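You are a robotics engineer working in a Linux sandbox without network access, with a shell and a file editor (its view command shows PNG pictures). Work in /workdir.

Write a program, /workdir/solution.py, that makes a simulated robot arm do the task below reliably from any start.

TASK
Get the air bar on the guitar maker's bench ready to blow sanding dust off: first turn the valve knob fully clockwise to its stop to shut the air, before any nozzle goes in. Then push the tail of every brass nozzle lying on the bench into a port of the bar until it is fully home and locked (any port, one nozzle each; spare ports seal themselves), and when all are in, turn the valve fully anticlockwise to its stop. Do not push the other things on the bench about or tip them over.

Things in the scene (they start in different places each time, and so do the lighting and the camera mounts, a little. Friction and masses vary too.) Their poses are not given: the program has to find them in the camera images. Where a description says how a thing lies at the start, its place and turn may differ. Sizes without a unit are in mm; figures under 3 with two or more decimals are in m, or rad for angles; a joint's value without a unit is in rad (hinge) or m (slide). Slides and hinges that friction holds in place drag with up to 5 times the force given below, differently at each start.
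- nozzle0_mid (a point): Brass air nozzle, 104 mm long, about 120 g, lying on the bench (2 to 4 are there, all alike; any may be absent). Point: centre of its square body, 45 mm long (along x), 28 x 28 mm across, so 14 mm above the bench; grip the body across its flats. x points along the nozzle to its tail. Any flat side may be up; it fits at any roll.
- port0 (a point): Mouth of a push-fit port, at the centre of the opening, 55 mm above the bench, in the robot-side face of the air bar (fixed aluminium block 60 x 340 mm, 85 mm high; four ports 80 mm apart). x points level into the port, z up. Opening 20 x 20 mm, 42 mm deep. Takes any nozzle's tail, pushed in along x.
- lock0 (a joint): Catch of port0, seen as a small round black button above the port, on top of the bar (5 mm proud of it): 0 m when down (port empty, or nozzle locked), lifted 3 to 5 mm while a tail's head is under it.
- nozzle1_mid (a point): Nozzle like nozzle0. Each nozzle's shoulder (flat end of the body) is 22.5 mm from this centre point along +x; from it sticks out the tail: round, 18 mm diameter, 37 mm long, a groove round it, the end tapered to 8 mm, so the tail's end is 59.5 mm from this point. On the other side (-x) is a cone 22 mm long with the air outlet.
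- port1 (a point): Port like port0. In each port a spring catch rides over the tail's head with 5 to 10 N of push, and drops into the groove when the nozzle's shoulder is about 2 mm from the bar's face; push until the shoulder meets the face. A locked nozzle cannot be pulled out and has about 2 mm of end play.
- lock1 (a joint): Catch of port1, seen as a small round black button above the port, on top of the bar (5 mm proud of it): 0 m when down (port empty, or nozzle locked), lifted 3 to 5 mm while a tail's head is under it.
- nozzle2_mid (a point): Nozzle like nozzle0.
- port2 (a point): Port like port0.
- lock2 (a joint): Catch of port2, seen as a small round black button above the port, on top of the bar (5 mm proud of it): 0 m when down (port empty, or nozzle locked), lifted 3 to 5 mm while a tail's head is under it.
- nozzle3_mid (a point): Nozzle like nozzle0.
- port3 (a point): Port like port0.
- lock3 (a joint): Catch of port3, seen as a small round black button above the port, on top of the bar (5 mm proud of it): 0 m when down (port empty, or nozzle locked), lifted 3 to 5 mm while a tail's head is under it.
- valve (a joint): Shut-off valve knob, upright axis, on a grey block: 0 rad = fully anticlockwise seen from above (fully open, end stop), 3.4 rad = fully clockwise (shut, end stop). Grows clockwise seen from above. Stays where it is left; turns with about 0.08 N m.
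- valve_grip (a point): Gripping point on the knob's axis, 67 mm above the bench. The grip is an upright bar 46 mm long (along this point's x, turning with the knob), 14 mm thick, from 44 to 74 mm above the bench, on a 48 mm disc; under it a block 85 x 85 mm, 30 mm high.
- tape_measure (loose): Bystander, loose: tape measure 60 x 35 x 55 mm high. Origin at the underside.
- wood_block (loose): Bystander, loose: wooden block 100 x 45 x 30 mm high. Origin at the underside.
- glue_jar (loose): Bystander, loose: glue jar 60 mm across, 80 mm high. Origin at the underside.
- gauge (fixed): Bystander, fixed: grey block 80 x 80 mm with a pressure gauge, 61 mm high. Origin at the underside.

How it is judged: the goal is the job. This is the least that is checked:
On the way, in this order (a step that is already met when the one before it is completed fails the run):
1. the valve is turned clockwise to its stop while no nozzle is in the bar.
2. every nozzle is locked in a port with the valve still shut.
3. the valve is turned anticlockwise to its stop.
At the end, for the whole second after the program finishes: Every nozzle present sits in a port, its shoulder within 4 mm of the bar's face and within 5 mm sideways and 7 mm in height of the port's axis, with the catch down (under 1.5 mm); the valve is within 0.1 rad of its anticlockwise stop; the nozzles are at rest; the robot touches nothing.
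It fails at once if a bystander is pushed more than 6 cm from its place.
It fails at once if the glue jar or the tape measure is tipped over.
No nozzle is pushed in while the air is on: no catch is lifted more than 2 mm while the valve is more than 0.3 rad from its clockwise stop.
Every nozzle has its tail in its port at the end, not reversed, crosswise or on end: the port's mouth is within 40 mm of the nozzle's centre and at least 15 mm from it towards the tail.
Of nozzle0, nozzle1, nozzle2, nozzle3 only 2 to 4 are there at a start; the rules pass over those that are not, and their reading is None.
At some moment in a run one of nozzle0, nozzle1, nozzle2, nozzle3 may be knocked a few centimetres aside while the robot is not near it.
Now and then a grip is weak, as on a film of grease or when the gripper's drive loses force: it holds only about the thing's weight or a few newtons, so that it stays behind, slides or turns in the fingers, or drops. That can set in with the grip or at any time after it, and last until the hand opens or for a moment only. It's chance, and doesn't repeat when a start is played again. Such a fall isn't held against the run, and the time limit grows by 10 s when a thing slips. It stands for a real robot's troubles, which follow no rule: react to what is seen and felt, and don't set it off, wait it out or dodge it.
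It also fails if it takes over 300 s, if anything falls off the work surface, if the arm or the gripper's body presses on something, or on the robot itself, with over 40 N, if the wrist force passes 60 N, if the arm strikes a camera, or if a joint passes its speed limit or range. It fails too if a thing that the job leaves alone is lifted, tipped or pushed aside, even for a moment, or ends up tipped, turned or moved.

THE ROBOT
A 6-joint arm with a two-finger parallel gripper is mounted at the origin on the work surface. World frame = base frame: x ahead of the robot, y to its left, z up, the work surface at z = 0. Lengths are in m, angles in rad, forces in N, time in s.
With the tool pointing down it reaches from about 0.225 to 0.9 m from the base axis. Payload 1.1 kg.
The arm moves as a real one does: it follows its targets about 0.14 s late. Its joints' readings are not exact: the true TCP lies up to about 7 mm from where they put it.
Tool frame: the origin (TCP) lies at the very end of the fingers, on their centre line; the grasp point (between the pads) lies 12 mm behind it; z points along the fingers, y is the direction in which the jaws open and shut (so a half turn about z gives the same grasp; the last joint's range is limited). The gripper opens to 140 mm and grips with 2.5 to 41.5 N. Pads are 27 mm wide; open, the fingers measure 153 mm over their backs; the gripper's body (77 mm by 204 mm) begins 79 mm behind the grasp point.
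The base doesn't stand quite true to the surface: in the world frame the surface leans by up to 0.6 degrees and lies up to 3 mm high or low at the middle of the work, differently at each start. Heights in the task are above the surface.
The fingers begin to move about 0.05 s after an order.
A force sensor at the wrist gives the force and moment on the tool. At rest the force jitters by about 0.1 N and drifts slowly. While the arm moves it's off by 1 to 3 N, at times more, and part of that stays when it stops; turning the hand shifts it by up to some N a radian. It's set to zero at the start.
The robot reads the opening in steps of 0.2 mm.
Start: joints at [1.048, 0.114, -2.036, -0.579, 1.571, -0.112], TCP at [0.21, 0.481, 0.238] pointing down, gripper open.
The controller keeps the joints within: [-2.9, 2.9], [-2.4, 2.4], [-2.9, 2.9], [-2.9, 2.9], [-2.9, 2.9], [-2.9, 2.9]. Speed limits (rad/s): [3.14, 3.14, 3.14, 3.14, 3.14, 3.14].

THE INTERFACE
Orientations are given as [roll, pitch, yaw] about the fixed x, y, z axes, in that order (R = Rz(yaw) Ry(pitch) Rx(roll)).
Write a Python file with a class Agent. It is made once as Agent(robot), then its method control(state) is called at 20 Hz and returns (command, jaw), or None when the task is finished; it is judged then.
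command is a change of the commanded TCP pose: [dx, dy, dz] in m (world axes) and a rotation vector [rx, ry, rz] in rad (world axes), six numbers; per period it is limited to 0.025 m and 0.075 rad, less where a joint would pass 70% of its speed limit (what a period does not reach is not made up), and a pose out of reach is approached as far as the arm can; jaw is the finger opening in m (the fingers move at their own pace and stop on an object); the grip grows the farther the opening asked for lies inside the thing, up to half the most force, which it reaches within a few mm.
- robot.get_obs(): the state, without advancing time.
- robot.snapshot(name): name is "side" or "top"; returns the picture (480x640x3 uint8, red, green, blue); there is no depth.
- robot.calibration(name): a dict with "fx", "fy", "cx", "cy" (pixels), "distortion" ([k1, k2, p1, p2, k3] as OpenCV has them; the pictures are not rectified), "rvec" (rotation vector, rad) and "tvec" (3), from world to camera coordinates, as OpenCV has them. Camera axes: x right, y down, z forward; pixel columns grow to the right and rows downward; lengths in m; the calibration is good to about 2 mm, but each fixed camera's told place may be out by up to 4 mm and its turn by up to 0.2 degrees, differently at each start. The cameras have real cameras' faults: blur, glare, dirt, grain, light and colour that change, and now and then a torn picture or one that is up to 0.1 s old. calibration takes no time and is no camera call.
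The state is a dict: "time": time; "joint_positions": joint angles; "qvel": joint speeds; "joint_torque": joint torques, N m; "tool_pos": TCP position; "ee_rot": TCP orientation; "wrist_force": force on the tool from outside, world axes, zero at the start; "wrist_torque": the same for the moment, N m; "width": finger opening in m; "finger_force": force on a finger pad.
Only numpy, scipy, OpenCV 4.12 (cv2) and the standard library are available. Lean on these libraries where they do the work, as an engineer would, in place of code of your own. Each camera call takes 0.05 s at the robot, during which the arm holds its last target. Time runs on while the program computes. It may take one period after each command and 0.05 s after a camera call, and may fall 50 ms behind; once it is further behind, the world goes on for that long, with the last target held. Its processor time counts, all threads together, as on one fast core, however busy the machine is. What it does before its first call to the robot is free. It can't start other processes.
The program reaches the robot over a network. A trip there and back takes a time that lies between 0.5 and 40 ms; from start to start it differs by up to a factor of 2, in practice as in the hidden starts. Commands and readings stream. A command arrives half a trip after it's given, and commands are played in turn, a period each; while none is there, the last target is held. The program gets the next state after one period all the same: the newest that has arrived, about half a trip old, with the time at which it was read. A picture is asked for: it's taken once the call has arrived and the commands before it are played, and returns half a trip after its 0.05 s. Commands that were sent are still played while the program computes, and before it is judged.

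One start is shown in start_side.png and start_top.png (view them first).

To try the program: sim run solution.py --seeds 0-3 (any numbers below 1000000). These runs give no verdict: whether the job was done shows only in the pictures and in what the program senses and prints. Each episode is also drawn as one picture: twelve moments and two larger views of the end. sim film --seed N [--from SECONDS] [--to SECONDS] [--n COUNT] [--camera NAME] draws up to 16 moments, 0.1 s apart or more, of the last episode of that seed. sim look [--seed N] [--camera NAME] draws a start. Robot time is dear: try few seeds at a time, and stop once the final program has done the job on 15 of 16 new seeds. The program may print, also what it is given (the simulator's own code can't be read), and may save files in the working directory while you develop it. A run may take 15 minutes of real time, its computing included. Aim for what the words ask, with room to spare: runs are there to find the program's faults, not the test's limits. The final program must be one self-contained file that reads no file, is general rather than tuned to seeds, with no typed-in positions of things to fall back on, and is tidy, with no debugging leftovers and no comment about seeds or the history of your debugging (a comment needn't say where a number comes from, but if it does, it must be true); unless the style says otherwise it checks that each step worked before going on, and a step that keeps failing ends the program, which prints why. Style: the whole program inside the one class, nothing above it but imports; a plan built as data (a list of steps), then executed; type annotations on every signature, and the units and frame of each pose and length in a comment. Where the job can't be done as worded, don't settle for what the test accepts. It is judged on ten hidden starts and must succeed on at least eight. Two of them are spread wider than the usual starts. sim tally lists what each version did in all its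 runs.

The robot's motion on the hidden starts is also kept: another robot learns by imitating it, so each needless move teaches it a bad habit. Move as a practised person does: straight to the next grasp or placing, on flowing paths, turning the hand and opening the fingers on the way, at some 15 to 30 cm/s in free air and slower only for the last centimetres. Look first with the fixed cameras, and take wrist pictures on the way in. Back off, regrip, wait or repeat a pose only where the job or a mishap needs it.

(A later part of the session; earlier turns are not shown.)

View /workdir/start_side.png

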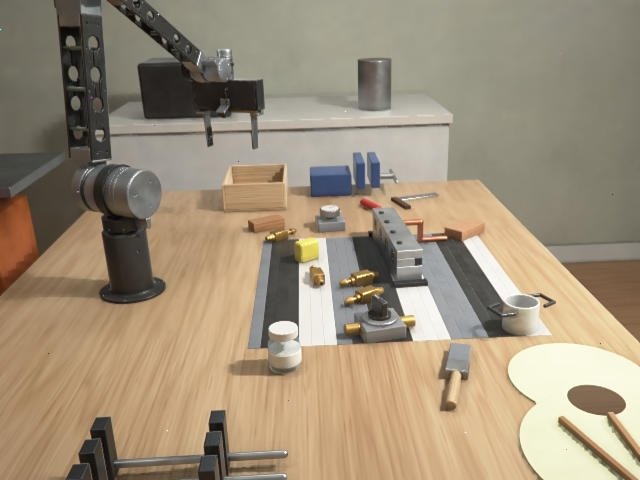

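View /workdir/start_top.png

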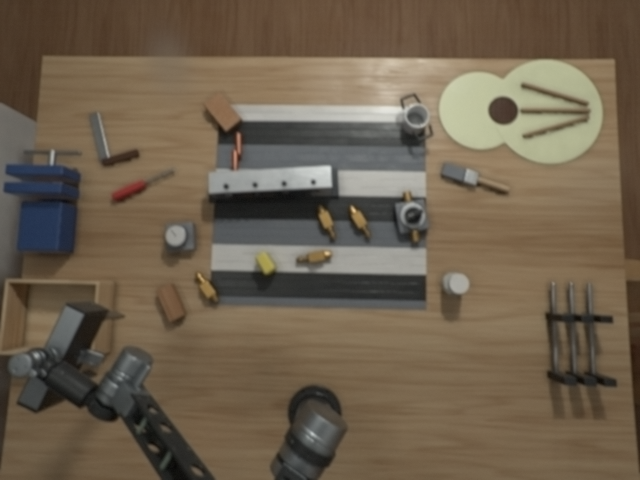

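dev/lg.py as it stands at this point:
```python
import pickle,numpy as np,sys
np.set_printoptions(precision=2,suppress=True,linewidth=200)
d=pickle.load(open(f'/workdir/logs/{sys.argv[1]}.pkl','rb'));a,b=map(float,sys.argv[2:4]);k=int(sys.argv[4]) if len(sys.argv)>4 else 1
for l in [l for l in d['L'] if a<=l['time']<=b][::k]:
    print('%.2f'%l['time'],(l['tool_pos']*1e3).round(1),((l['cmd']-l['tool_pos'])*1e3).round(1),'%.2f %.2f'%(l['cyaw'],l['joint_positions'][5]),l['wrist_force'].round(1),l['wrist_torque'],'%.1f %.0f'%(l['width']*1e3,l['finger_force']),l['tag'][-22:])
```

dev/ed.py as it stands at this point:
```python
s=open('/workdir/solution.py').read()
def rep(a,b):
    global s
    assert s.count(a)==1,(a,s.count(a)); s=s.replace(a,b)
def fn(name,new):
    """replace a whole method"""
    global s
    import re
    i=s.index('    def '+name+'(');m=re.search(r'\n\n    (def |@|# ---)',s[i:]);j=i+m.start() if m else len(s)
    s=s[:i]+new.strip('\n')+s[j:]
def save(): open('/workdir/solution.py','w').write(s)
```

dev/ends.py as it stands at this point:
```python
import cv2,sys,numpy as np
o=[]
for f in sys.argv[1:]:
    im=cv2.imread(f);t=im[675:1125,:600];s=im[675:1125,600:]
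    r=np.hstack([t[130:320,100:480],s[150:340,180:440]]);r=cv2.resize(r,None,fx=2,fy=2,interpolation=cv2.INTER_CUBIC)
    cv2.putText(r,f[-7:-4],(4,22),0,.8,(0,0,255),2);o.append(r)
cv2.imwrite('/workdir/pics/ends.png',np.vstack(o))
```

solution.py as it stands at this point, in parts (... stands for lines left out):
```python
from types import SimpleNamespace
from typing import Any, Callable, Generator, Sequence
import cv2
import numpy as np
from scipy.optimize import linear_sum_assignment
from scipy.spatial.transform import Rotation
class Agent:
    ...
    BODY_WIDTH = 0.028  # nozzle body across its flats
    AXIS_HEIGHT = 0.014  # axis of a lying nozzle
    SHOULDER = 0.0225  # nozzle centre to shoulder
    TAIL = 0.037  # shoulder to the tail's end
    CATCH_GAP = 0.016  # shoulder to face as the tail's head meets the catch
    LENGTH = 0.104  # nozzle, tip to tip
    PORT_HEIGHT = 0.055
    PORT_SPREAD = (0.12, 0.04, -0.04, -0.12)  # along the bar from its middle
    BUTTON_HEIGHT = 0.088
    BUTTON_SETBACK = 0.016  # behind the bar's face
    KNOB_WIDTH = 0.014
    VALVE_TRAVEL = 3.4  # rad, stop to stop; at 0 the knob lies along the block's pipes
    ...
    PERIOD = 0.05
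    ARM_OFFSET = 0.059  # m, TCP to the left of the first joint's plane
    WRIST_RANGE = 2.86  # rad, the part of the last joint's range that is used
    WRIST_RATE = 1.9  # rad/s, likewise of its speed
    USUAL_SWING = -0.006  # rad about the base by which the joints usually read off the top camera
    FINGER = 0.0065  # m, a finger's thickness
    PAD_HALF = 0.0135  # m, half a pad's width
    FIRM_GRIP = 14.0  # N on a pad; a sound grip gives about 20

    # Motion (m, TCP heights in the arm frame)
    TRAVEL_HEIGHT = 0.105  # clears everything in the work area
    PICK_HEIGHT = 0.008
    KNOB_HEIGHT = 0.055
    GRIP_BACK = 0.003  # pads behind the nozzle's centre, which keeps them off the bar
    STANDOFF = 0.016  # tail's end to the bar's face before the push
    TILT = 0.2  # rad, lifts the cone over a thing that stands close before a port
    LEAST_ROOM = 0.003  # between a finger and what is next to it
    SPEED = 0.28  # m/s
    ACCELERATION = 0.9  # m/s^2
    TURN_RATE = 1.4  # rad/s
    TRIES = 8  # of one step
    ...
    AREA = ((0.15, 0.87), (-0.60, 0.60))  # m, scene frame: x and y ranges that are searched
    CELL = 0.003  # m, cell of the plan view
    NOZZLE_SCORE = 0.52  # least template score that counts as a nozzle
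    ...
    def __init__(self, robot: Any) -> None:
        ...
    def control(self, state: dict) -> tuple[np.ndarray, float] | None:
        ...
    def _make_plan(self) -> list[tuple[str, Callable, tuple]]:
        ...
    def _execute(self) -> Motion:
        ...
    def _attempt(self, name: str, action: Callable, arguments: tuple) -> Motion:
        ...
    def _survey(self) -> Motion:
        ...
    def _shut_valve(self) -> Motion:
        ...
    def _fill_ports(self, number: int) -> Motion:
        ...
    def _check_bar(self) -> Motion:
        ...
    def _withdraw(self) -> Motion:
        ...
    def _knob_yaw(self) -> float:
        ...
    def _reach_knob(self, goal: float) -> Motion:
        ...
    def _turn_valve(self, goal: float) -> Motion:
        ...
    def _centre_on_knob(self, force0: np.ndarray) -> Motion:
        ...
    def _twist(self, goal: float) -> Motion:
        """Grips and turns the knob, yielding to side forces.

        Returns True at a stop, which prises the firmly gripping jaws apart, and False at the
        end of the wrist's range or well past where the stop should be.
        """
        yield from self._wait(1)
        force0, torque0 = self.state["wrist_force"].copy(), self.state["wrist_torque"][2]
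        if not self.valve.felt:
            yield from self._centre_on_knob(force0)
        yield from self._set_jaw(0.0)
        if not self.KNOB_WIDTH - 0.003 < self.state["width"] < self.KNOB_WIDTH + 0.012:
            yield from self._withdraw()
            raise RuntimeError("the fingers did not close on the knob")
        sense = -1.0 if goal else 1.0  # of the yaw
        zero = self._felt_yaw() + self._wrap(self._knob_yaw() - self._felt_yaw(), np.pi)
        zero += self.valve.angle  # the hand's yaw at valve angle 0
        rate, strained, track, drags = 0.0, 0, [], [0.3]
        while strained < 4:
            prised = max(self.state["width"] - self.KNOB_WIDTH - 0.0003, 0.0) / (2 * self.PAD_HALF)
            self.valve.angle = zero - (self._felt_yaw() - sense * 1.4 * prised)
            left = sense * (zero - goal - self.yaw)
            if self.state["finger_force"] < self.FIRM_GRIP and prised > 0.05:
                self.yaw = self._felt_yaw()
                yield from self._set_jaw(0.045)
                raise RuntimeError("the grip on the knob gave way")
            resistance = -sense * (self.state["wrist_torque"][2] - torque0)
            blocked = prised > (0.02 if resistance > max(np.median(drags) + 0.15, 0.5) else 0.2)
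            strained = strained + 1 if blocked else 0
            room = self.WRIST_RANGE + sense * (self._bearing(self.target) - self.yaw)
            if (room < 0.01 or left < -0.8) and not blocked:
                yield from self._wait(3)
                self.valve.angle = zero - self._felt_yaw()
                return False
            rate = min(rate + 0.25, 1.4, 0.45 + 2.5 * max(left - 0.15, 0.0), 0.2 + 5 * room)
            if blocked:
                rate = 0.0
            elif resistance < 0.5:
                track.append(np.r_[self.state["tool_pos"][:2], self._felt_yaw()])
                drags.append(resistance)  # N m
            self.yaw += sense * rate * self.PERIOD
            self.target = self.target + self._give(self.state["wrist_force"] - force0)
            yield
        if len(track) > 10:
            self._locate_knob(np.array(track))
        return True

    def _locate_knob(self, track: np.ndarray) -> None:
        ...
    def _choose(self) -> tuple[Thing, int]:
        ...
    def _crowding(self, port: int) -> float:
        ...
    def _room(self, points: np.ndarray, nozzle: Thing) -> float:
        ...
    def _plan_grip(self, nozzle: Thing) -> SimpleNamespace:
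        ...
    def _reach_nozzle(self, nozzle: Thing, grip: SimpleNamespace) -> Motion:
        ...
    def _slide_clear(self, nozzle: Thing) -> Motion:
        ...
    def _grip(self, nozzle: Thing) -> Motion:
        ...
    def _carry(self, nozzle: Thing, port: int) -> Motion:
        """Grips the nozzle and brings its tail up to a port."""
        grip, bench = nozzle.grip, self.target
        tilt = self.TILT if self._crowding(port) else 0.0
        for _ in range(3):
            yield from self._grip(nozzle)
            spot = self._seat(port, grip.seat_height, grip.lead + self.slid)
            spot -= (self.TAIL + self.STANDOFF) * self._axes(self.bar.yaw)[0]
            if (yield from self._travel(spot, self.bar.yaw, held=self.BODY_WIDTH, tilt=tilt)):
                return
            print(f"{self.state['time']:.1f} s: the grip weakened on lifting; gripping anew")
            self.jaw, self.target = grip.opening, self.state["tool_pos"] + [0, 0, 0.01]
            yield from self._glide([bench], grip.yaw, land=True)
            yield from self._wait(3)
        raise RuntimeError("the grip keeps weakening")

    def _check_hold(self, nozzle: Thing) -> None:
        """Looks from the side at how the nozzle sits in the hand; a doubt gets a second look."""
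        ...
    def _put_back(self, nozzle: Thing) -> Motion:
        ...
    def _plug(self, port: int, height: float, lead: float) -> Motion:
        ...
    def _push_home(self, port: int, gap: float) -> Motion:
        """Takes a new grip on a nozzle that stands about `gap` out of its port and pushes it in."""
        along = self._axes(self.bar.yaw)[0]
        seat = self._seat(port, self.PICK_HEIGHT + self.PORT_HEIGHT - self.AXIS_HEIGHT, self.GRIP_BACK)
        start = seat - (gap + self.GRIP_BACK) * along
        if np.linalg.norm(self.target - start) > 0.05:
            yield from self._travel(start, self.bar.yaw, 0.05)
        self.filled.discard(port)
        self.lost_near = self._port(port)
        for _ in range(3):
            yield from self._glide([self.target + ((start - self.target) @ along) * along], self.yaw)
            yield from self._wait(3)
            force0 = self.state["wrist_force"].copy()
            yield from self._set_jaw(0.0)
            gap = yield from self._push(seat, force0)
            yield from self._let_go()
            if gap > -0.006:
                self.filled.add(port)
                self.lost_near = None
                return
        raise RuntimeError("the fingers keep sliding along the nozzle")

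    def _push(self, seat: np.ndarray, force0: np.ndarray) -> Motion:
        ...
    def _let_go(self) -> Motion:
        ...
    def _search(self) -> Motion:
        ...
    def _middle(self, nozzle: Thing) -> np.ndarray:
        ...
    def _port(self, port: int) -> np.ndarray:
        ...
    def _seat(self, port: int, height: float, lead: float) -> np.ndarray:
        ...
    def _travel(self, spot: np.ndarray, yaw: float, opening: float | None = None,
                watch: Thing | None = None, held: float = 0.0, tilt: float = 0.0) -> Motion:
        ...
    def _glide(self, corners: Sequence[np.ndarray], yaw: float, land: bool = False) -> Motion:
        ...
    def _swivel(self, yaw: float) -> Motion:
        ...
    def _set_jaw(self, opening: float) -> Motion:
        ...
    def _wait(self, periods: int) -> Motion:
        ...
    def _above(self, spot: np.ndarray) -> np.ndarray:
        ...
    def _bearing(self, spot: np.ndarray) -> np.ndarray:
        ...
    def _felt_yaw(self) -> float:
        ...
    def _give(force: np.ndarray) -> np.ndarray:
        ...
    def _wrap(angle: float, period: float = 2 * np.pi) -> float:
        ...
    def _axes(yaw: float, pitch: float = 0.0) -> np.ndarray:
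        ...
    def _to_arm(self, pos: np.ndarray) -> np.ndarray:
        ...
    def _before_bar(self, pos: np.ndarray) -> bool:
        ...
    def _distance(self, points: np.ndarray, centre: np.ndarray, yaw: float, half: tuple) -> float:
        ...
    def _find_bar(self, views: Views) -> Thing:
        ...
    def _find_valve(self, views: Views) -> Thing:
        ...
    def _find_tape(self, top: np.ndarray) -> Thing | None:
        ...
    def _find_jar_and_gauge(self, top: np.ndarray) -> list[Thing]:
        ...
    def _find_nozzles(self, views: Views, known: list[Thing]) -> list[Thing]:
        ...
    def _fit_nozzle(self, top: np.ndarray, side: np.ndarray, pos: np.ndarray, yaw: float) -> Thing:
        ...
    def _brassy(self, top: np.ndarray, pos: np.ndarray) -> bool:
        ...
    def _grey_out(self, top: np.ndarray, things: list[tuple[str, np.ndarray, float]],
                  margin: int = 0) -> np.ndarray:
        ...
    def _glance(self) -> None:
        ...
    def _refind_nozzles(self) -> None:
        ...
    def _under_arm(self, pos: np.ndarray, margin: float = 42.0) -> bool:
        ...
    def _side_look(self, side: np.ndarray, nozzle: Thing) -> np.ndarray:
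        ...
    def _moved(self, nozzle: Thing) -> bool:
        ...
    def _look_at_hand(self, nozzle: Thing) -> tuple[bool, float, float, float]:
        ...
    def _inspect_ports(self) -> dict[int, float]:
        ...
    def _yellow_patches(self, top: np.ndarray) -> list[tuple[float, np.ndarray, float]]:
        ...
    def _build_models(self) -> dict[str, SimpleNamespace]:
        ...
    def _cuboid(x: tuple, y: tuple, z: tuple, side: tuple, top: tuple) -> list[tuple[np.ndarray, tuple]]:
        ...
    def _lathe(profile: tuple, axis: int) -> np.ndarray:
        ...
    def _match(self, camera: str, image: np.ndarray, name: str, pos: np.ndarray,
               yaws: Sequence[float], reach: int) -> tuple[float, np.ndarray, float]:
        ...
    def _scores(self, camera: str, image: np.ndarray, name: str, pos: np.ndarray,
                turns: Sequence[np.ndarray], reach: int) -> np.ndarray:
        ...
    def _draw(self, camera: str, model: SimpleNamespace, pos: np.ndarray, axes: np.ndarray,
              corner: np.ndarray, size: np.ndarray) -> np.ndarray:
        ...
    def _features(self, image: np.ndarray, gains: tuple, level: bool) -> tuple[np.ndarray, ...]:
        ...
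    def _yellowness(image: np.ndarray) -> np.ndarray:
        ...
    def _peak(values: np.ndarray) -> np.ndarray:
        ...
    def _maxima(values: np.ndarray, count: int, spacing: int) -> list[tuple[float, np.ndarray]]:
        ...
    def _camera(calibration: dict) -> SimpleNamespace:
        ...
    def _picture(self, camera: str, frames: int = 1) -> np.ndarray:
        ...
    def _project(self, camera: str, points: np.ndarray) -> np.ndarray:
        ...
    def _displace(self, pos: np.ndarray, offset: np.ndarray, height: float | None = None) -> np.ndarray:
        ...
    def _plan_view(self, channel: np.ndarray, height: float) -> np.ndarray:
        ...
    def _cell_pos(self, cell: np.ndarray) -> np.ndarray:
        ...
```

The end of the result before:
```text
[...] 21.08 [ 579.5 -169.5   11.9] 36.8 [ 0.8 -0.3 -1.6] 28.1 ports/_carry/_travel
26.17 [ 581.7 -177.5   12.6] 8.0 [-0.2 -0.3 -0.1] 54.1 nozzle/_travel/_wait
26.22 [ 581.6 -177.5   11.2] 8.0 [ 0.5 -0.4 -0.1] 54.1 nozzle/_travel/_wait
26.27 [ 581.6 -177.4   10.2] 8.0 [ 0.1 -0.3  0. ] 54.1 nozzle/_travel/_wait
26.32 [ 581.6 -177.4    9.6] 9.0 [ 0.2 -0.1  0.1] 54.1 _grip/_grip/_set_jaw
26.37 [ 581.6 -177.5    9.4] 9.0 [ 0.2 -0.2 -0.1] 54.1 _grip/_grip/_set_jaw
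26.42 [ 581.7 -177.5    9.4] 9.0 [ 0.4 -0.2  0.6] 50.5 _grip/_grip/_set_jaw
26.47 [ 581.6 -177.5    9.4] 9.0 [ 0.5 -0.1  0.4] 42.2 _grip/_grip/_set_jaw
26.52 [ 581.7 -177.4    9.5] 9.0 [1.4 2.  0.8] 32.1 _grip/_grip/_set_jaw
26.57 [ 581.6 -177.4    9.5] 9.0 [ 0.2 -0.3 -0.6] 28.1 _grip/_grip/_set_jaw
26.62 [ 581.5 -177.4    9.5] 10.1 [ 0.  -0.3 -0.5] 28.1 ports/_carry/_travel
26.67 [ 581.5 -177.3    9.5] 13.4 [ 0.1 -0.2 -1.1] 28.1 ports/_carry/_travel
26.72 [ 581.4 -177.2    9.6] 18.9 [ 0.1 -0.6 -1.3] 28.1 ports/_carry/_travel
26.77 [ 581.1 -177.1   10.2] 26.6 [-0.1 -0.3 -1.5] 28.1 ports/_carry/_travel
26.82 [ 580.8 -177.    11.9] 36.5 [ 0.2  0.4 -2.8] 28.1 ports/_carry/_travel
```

```bash
cd /workdir && python3 dev/lg.py 26 21.0 21.8 2 | cut -c1-150; sed -i 's/PICK_HEIGHT = 0.008/PICK_HEIGHT = 0.007/' solution.py; cat solution.py dev/tail.py > dev/dbg3.py && cat >> dev/dbg3.py <<'E'
_B=Agent
class Agent(_B):
    PICK_HEIGHT=0.003
    def control(s,st):
        if st['tool_pos'][2]<.013: print('%.2f'%st['time'],(st['tool_pos']*1e3).round(1),'%.1f'%(s.target[2]*1e3),st['wrist_force'].round(1),'%.1f'%(st['width']*1e3),s.L[-1]['tag'][-16:])
        if st['time']>22.5: return None
        return super().control(st)
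E
sim run dev/dbg3.py --seeds 109 2>&1 | cut -c1-130 | head -90
```

```text
21.03 [ 579.8 -169.7   10.4] [ 0.1 -0.9 16.4] 2.48 -2.86 [ 0.1 -0.3 -1.7] [-0.04  0.01  0.02] 28.1 21 l_ports/_carry/_travel
21.13 [ 579.2 -169.4   15.5] [ 0.7 -1.1 33.5] 2.48 -2.86 [ 1.  -0.2 -1.5] [-0.03 -0.    0.02] 28.1 21 l_ports/_carry/_travel
21.23 [ 578.7 -169.3   29.4] [ 1.2 -1.6 41.2] 2.48 -2.86 [ 0.9 -1.7 -1.8] [-0.03  0.03  0.01] 27.9 8 l_ports/_carry/_travel
21.33 [ 579.3 -169.5   51.1] [ 0.5 -2.7 32.2] 2.46 -2.86 [ 0.5 -0.7  0.4] [0.   0.02 0.02] 21.8 0 rts/_put_back/_set_jaw
21.43 [ 580.8 -170.6   72.4] [-1.  -1.6 10.8] 2.46 -2.86 [-0.5 -0.9  1.3] [-0.   -0.    0.01] 9.9 0 rts/_put_back/_set_jaw
21.53 [ 581.5 -171.6   84.1] [-1.7 -0.5 -0.8] 2.46 -2.85 [ 0.2 -0.6  0.6] [-0.01  0.    0.03] 28.3 0 rts/_put_back/_set_jaw
21.63 [ 580.4 -171.5   84.8] [-0.6 -0.7 -1.5] 2.46 -2.84 [-0.4 -0.1 -0.5] [-0.03  0.03  0.01] 49.7 0 rts/_put_back/_set_jaw
21.73 [ 580.  -171.4   84.3] [-0.2 -0.8  3.2] 2.46 -2.84 [ 0.2 -0.1  0. ] [-0.01 -0.    0.  ] 59.2 0 l_ports/_search/_glide
seed 109: ran (23.82 s, 0.43 s of it while the program computed)
  peaks (forces smoothed over 0.04 s; joint_speed as a share of its limit): {'wrist_N': 41.75, 'joint_speed': 0.51}
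  printed:
    0.1 bar [ 0.658 -0.085  0.   ] -0.05 valve [0.431 0.382 0.   ] 0.16 1.56 [([0.532, 0.162], 3.67, 0.74), ([0.573, -0.167], 2.72
    6.4 twist True angle 3.37 swing -0.0016 stretch 4.5
    9.62 [539.8 164.5  12.2] 4.7 [-0.3 -0.4 -0.6] 54.1 h_nozzle/_travel
    9.68 [539.8 164.5   9.8] 3.9 [-0.1  0.5  0.1] 54.1 h_nozzle/_travel
    9.72 [539.7 164.5   7.9] 3.0 [ 0.5  0.5 -0.2] 54.1 h_nozzle/_travel
    9.78 [539.6 164.5   6.3] 3.0 [0.7 0.2 0.7] 54.1 le/_travel/_wait
    9.82 [539.6 164.5   5.3] 3.0 [-2.6 -0.2  6. ] 54.1 le/_travel/_wait
    9.88 [539.6 164.5   5.2] 3.0 [-7.2 -1.  12.3] 54.1 le/_travel/_wait
    9.93 [539.6 164.5   5.2] 8.2 [-6.3 -0.8 11. ] 54.1 le/_travel/_wait
    9.97 [539.6 164.5   5.4] 8.2 [-0.6 -0.3  1.1] 54.1 le/_travel/_wait
    10.03 [539.3 164.4   6.2] 8.2 [ 0.9 -0.1  0. ] 54.1 le/_travel/_wait
    10.07 [539.3 164.3   7.5] 8.2 [ 0.6 -0.1  0.3] 54.1 le/_travel/_wait
    10.12 [539.5 164.3   8.4] 9.2 [ 0.3 -0.7  0.5] 54.1 p/_grip/_set_jaw
    10.18 [539.4 164.3   8.9] 9.2 [ 0.2 -0.5  0.2] 50.5 p/_grip/_set_jaw
    10.22 [539.3 164.3   9.4] 9.2 [ 0.4 -0.3  0.4] 42.2 p/_grip/_set_jaw
    10.28 [539.3 164.4   9.7] 9.2 [-1.2  0.9  1.9] 32.1 p/_grip/_set_jaw
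    10.32 [539.2 164.3   9.8] 9.2 [ 0.4  0.  -0.9] 27.9 p/_grip/_set_jaw
    10.38 [539.1 164.2   9.8] 9.2 [ 0.5 -0.1 -1. ] 27.9 p/_grip/_set_jaw
    10.4 picked [0.532 0.162] skew 0.00 z 9.8 open 54
    10.43 [539.1 164.2   9.8] 10.4 [ 0.5 -0.3 -1.2] 27.9 s/_carry/_travel
    10.47 [539.  164.2   9.9] 13.7 [ 0.4 -0.1 -1.7] 27.9 s/_carry/_travel
    10.53 [538.8 164.2  10.4] 19.3 [ 0.3 -0.2 -1.2] 27.9 s/_carry/_travel
    10.57 [538.6 164.1  12.2] 27.1 [ 0.6  0.5 -1.3] 27.9 s/_carry/_travel
       held 0.73/0.73/0.55 row 1.4 13.4 hand False 0.00 1.3 sunk 3.7 lead 3.0 tilt 0.0
    16.0 push [0.1 1.2 1.2] trim [0. 0. 0.] F [-19.1   2.4   6.1]
    19.37 [ 580.7 -169.7   12.4] 4.7 [0.2 0.1 0.7] 60.4 h_nozzle/_travel
    19.42 [ 580.6 -169.8   10. ] 3.9 [0.4 0.  0.5] 60.4 h_nozzle/_travel
    19.47 [ 580.7 -169.8    8.4] 3.0 [-16.4   5.6  24.7] 60.4 h_nozzle/_travel
    19.52 [ 580.7 -169.9    8.4] 3.0 [-21.8   8.2  35.4] 60.4 le/_travel/_wait
    19.57 [ 580.7 -169.9    8.4] 3.0 [-21.    8.1  33.3] 60.4 le/_travel/_wait
    19.62 [ 580.7 -169.9    8.4] 3.0 [-22.    8.4  34.6] 60.4 le/_travel/_wait
    19.67 [ 580.7 -169.9    8.4] 11.4 [-21.9   8.8  34.8] 60.4 le/_travel/_wait
    19.72 [ 580.6 -169.8    8.5] 11.4 [-7.6  3.4 12.5] 60.4 le/_travel/_wait
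    19.77 [ 580.1 -169.7    9. ] 11.4 [ 0.4 -0.2 -0.3] 60.4 le/_travel/_wait
    19.82 [ 579.7 -169.6   10. ] 11.4 [-0.4 -0.3 -0.2] 60.4 le/_travel/_wait
    19.87 [ 579.8 -169.6   10.9] 12.4 [ 0.5 -0.4  0.1] 60.4 p/_grip/_set_jaw
    19.92 [ 579.8 -169.6   11.5] 12.4 [ 0.1 -0.2 -0.2] 57.0 p/_grip/_set_jaw
    19.97 [ 579.8 -169.7   11.9] 12.4 [ 0.3 -0.  -0.3] 48.5 p/_grip/_set_jaw
    20.02 [ 580.  -169.7   12.4] 12.4 [1.2 0.3 0. ] 38.6 p/_grip/_set_jaw
    20.07 [ 580.  -169.8   12.7] 12.4 [ 0.   0.7 -0.3] 29.7 p/_grip/_set_jaw
    20.12 [ 579.9 -169.8   12.7] 12.4 [ 0.4 -0.3 -0.8] 29.7 p/_grip/_set_jaw
    20.1 swivel -0.09 width 29.7
    20.17 [ 579.8 -169.7   12.7] 12.4 [ 0.1 -0.3 -0.9] 29.7 /_swivel/_swivel
    20.22 [ 579.8 -169.7   12.7] 12.4 [ 0.5 -0.3 -1.3] 29.7 /_swivel/_swivel
    20.27 [ 579.8 -169.8   12.8] 12.4 [ 0.2 -0.5 -0.5] 29.7 /_swivel/_swivel
    20.32 [ 579.9 -169.8   12.9] 12.4 [ 0.2 -0.4 -0.8] 29.7 /_swivel/_swivel
    20.37 [ 579.9 -169.8   12.9] 12.4 [-0.4 -0.2 -0.4] 29.7 el/_swivel/_wait
    20.42 [ 579.9 -169.8   12.9] 12.4 [-0.4 -0.6 -0.9] 29.7 el/_swivel/_wait
    20.47 [ 579.9 -169.8   12.9] 12.4 [-0.2 -0.1 -1.2] 29.7 el/_swivel/_wait
    20.52 [ 579.9 -169.8   13. ] 12.4 [ 0.2 -0.  -0.7] 29.7 p/_grip/_set_jaw
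    20.7 swivel 0.09 width 57.4
    21.4 picked [ 0.573 -0.167] skew -0.24 z 13.7 open 60
seed 109 drawn, picture: /workdir/pics/film_115_109.png
1 run
```

```bash
cd /workdir/dev && cat > e16.py <<'E'
from ed import *
rep('''        yield from self._wait(3)
        # Fingertips that rest on the bench would jam when they open or close
        if not held and (self.state["wrist_force"] - force0)[2] > 2.5:
            self.target = np.r_[self.target[:2], self.state["tool_pos"][2] + 0.003]
            yield from self._wait(4)
''','''        for _ in range(3):
            yield
            # Fingertips that rest on the bench would jam when they open or close
            if not held and (self.state["wrist_force"] - force0)[2] > 2.5:
                self.target = np.r_[self.target[:2], self.state["tool_pos"][2] + 0.0025]
                yield from self._wait(4)
                break
''')
save()
E
python3 e16.py; cd ..; awk 'length>120{print FNR": "length}' solution.py; sed -n 1,20p solution.py >/dev/null; sim run solution.py --seeds 112-115 2>&1 | cut -c1-300 | head -70; python3 dev/ends.py $(ls -t pics/film_* | head -4 | sort)
```

View /workdir/pics/ends.png

```text
seed 112: ran (56.78 s, 0.65 s of it while the program computed)
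  peaks (forces smoothed over 0.04 s; joint_speed as a share of its limit): {'wrist_N': 28.53, 'joint_speed': 0.55}
  printed:
    15.6 s: the shoulder was not felt to meet the face; gripping anew
    16.8 s, plug in nozzle 1: the nozzle left the fingers
    Done: 3 nozzles are locked in and the air is on.
seed 113: ran (55.03 s, 0.48 s of it while the program computed)
  peaks (forces smoothed over 0.04 s; joint_speed as a share of its limit): {'wrist_N': 26.0, 'joint_speed': 0.49}
  printed:
    Done: 4 nozzles are locked in and the air is on.
seed 114: ran (46.92 s, 0.44 s of it while the program computed)
  peaks (forces smoothed over 0.04 s; joint_speed as a share of its limit): {'wrist_N': 24.3, 'joint_speed': 0.5}
  printed:
    Done: 3 nozzles are locked in and the air is on.
seed 115: ran (40.52 s, 0.43 s of it while the program computed)
  peaks (forces smoothed over 0.04 s; joint_speed as a share of its limit): {'wrist_N': 24.27, 'joint_speed': 0.48}
  printed:
    Done: 2 nozzles are locked in and the air is on.
seed 112 drawn, picture: /workdir/pics/film_119_112.png
seed 113 drawn, picture: /workdir/pics/film_119_113.png
seed 114 drawn, picture: /workdir/pics/film_119_114.png
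seed 115 drawn, picture: /workdir/pics/film_119_115.png
4 run
```

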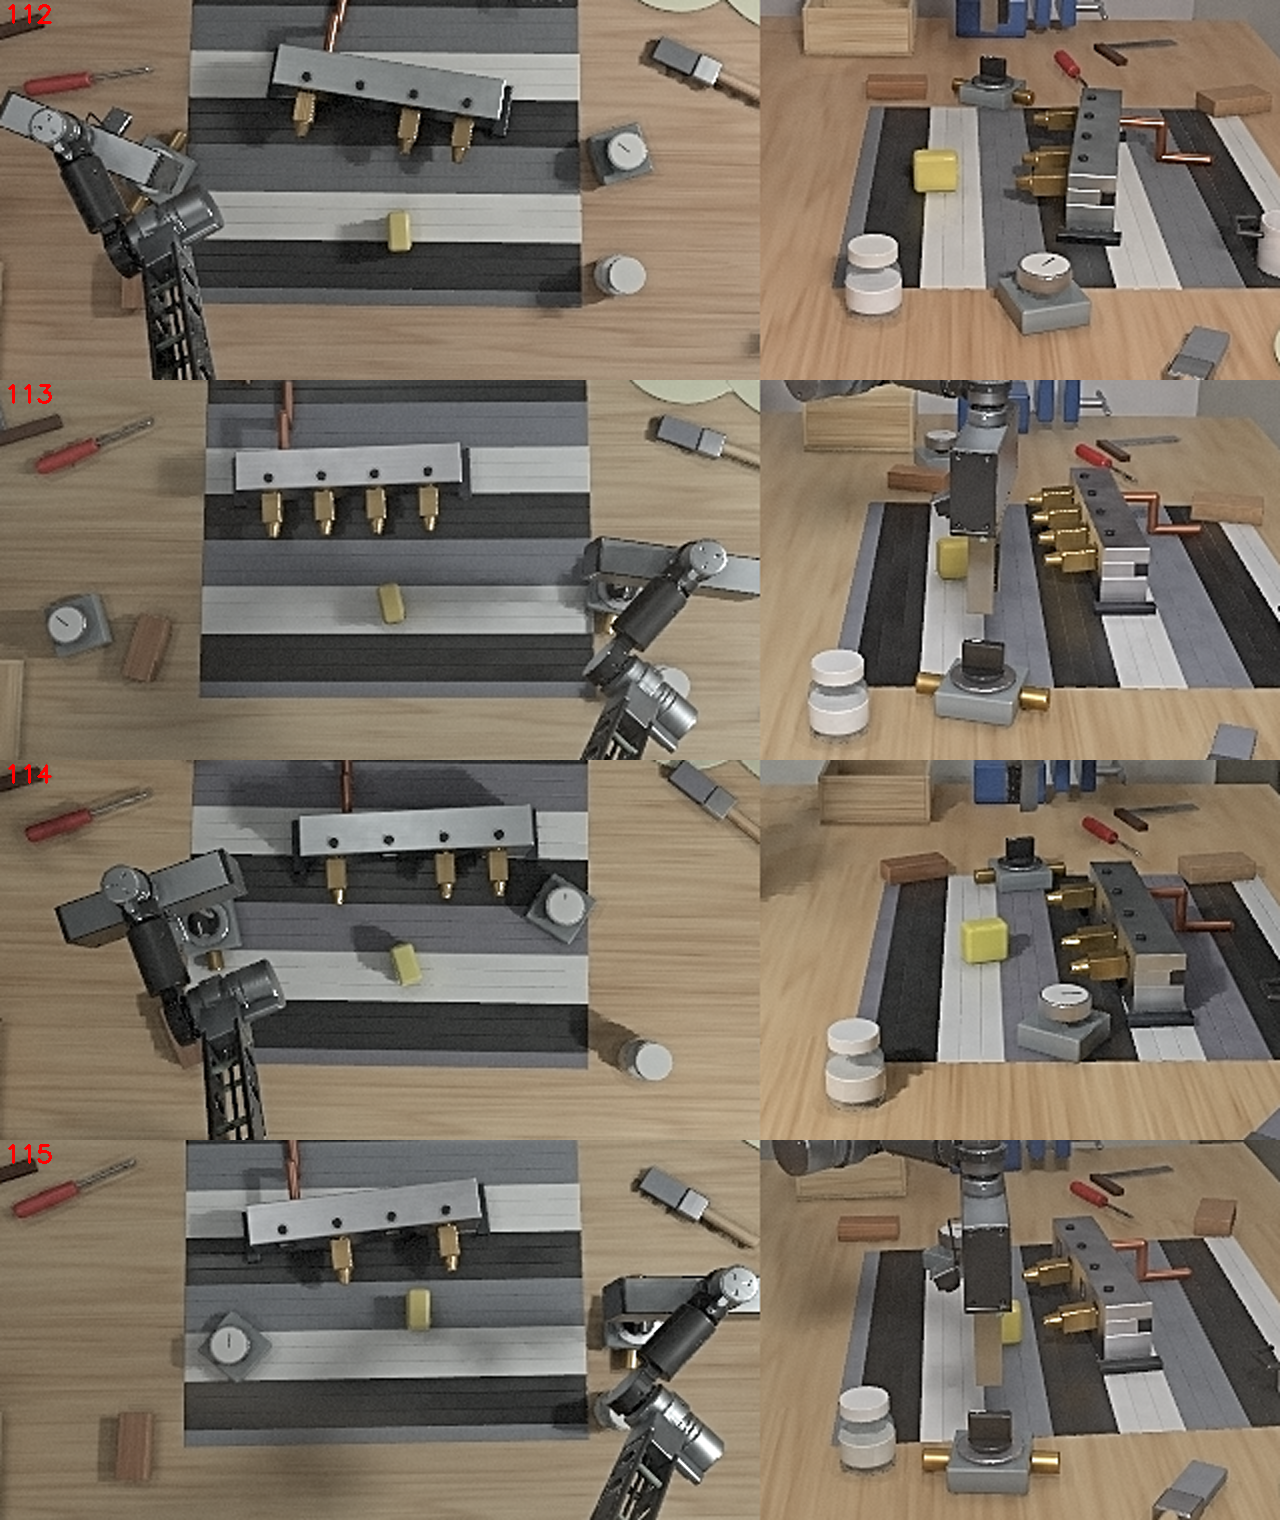

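```bash
cd /workdir && sim film --seed 112 --from 13 --to 24 --n 16 && cp $(ls -t pics/part_* | head -1) pics/b.png; sim run solution.py --seeds 116-119 2>&1 | cut -c1-300 | head -70; python3 dev/ends.py $(ls -t pics/film_* | head -4 | sort)
```

View /workdir/pics/b.png

View /workdir/pics/ends.png

```text
picture: /workdir/pics/part_5_112.png
seed 116: ran (52.82 s, 0.51 s of it while the program computed)
  peaks (forces smoothed over 0.04 s; joint_speed as a share of its limit): {'wrist_N': 22.73, 'joint_speed': 0.57}
  printed:
    Done: 4 nozzles are locked in and the air is on.
seed 117: ran (56.83 s, 0.48 s of it while the program computed)
  peaks (forces smoothed over 0.04 s; joint_speed as a share of its limit): {'wrist_N': 28.58, 'joint_speed': 0.58}
  printed:
    Done: 4 nozzles are locked in and the air is on.
seed 118: ran (54.87 s, 0.42 s of it while the program computed)
  peaks (forces smoothed over 0.04 s; joint_speed as a share of its limit): {'wrist_N': 28.8, 'joint_speed': 0.54}
  printed:
    Done: 4 nozzles are locked in and the air is on.
seed 119: ran (36.34 s, 0.38 s of it while the program computed)
  peaks (forces smoothed over 0.04 s; joint_speed as a share of its limit): {'wrist_N': 25.21, 'joint_speed': 0.5}
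  printed:
    Done: 2 nozzles are locked in and the air is on.
seed 116 drawn, picture: /workdir/pics/film_123_116.png
seed 117 drawn, picture: /workdir/pics/film_123_117.png
seed 118 drawn, picture: /workdir/pics/film_123_118.png
seed 119 drawn, picture: /workdir/pics/film_123_119.png
4 run
```

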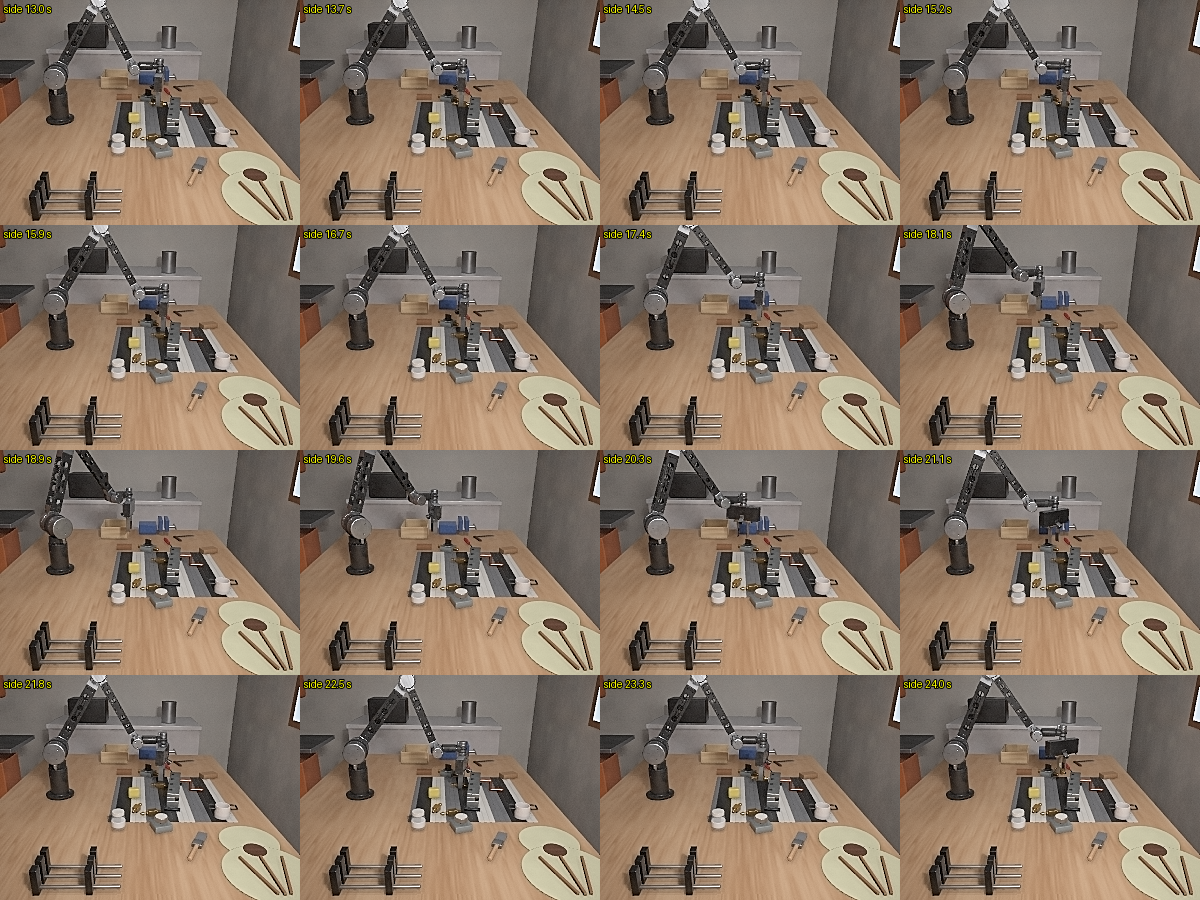

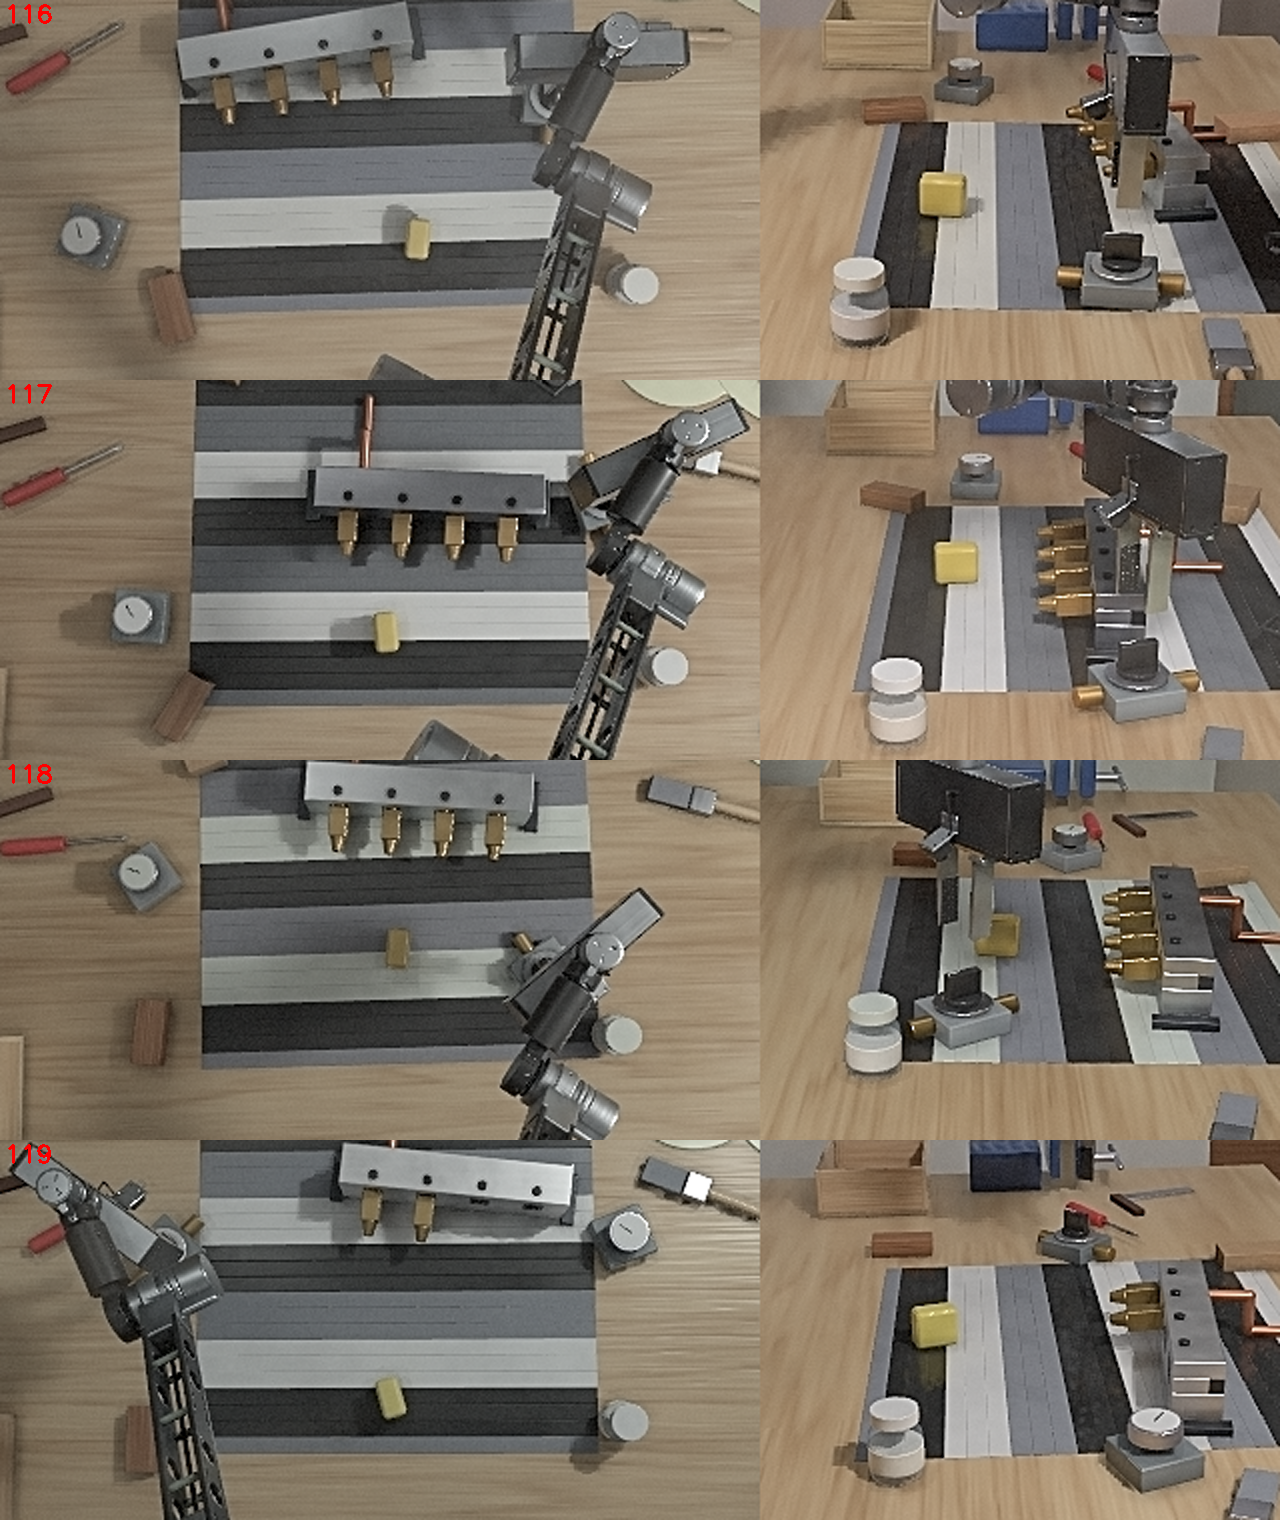

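```bash
cd /workdir && sim run solution.py --seeds 120-123 2>&1 | cut -c1-300 | head -70; python3 dev/ends.py $(ls -t pics/film_* | head -4 | sort)
```

View /workdir/pics/ends.png

```text
seed 120: ran (39.46 s, 0.38 s of it while the program computed)
  peaks (forces smoothed over 0.04 s; joint_speed as a share of its limit): {'wrist_N': 28.84, 'joint_speed': 0.55}
  printed:
    Done: 3 nozzles are locked in and the air is on.
seed 121: ran (40.6 s, 0.37 s of it while the program computed)
  peaks (forces smoothed over 0.04 s; joint_speed as a share of its limit): {'wrist_N': 28.08, 'joint_speed': 0.54}
  printed:
    Done: 3 nozzles are locked in and the air is on.
seed 122: ran (49.41 s, 0.4 s of it while the program computed)
  peaks (forces smoothed over 0.04 s; joint_speed as a share of its limit): {'wrist_N': 21.73, 'joint_speed': 0.46}
  printed:
    10.6 s: the grip weakened on lifting; gripping anew
    Done: 3 nozzles are locked in and the air is on.
seed 123: ran (36.38 s, 0.36 s of it while the program computed)
  peaks (forces smoothed over 0.04 s; joint_speed as a share of its limit): {'wrist_N': 24.98, 'joint_speed': 0.47}
  printed:
    Done: 2 nozzles are locked in and the air is on.
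seed 120 drawn, picture: /workdir/pics/film_127_120.png
seed 121 drawn, picture: /workdir/pics/film_127_121.png
seed 122 drawn, picture: /workdir/pics/film_127_122.png
seed 123 drawn, picture: /workdir/pics/film_127_123.png
4 run
```

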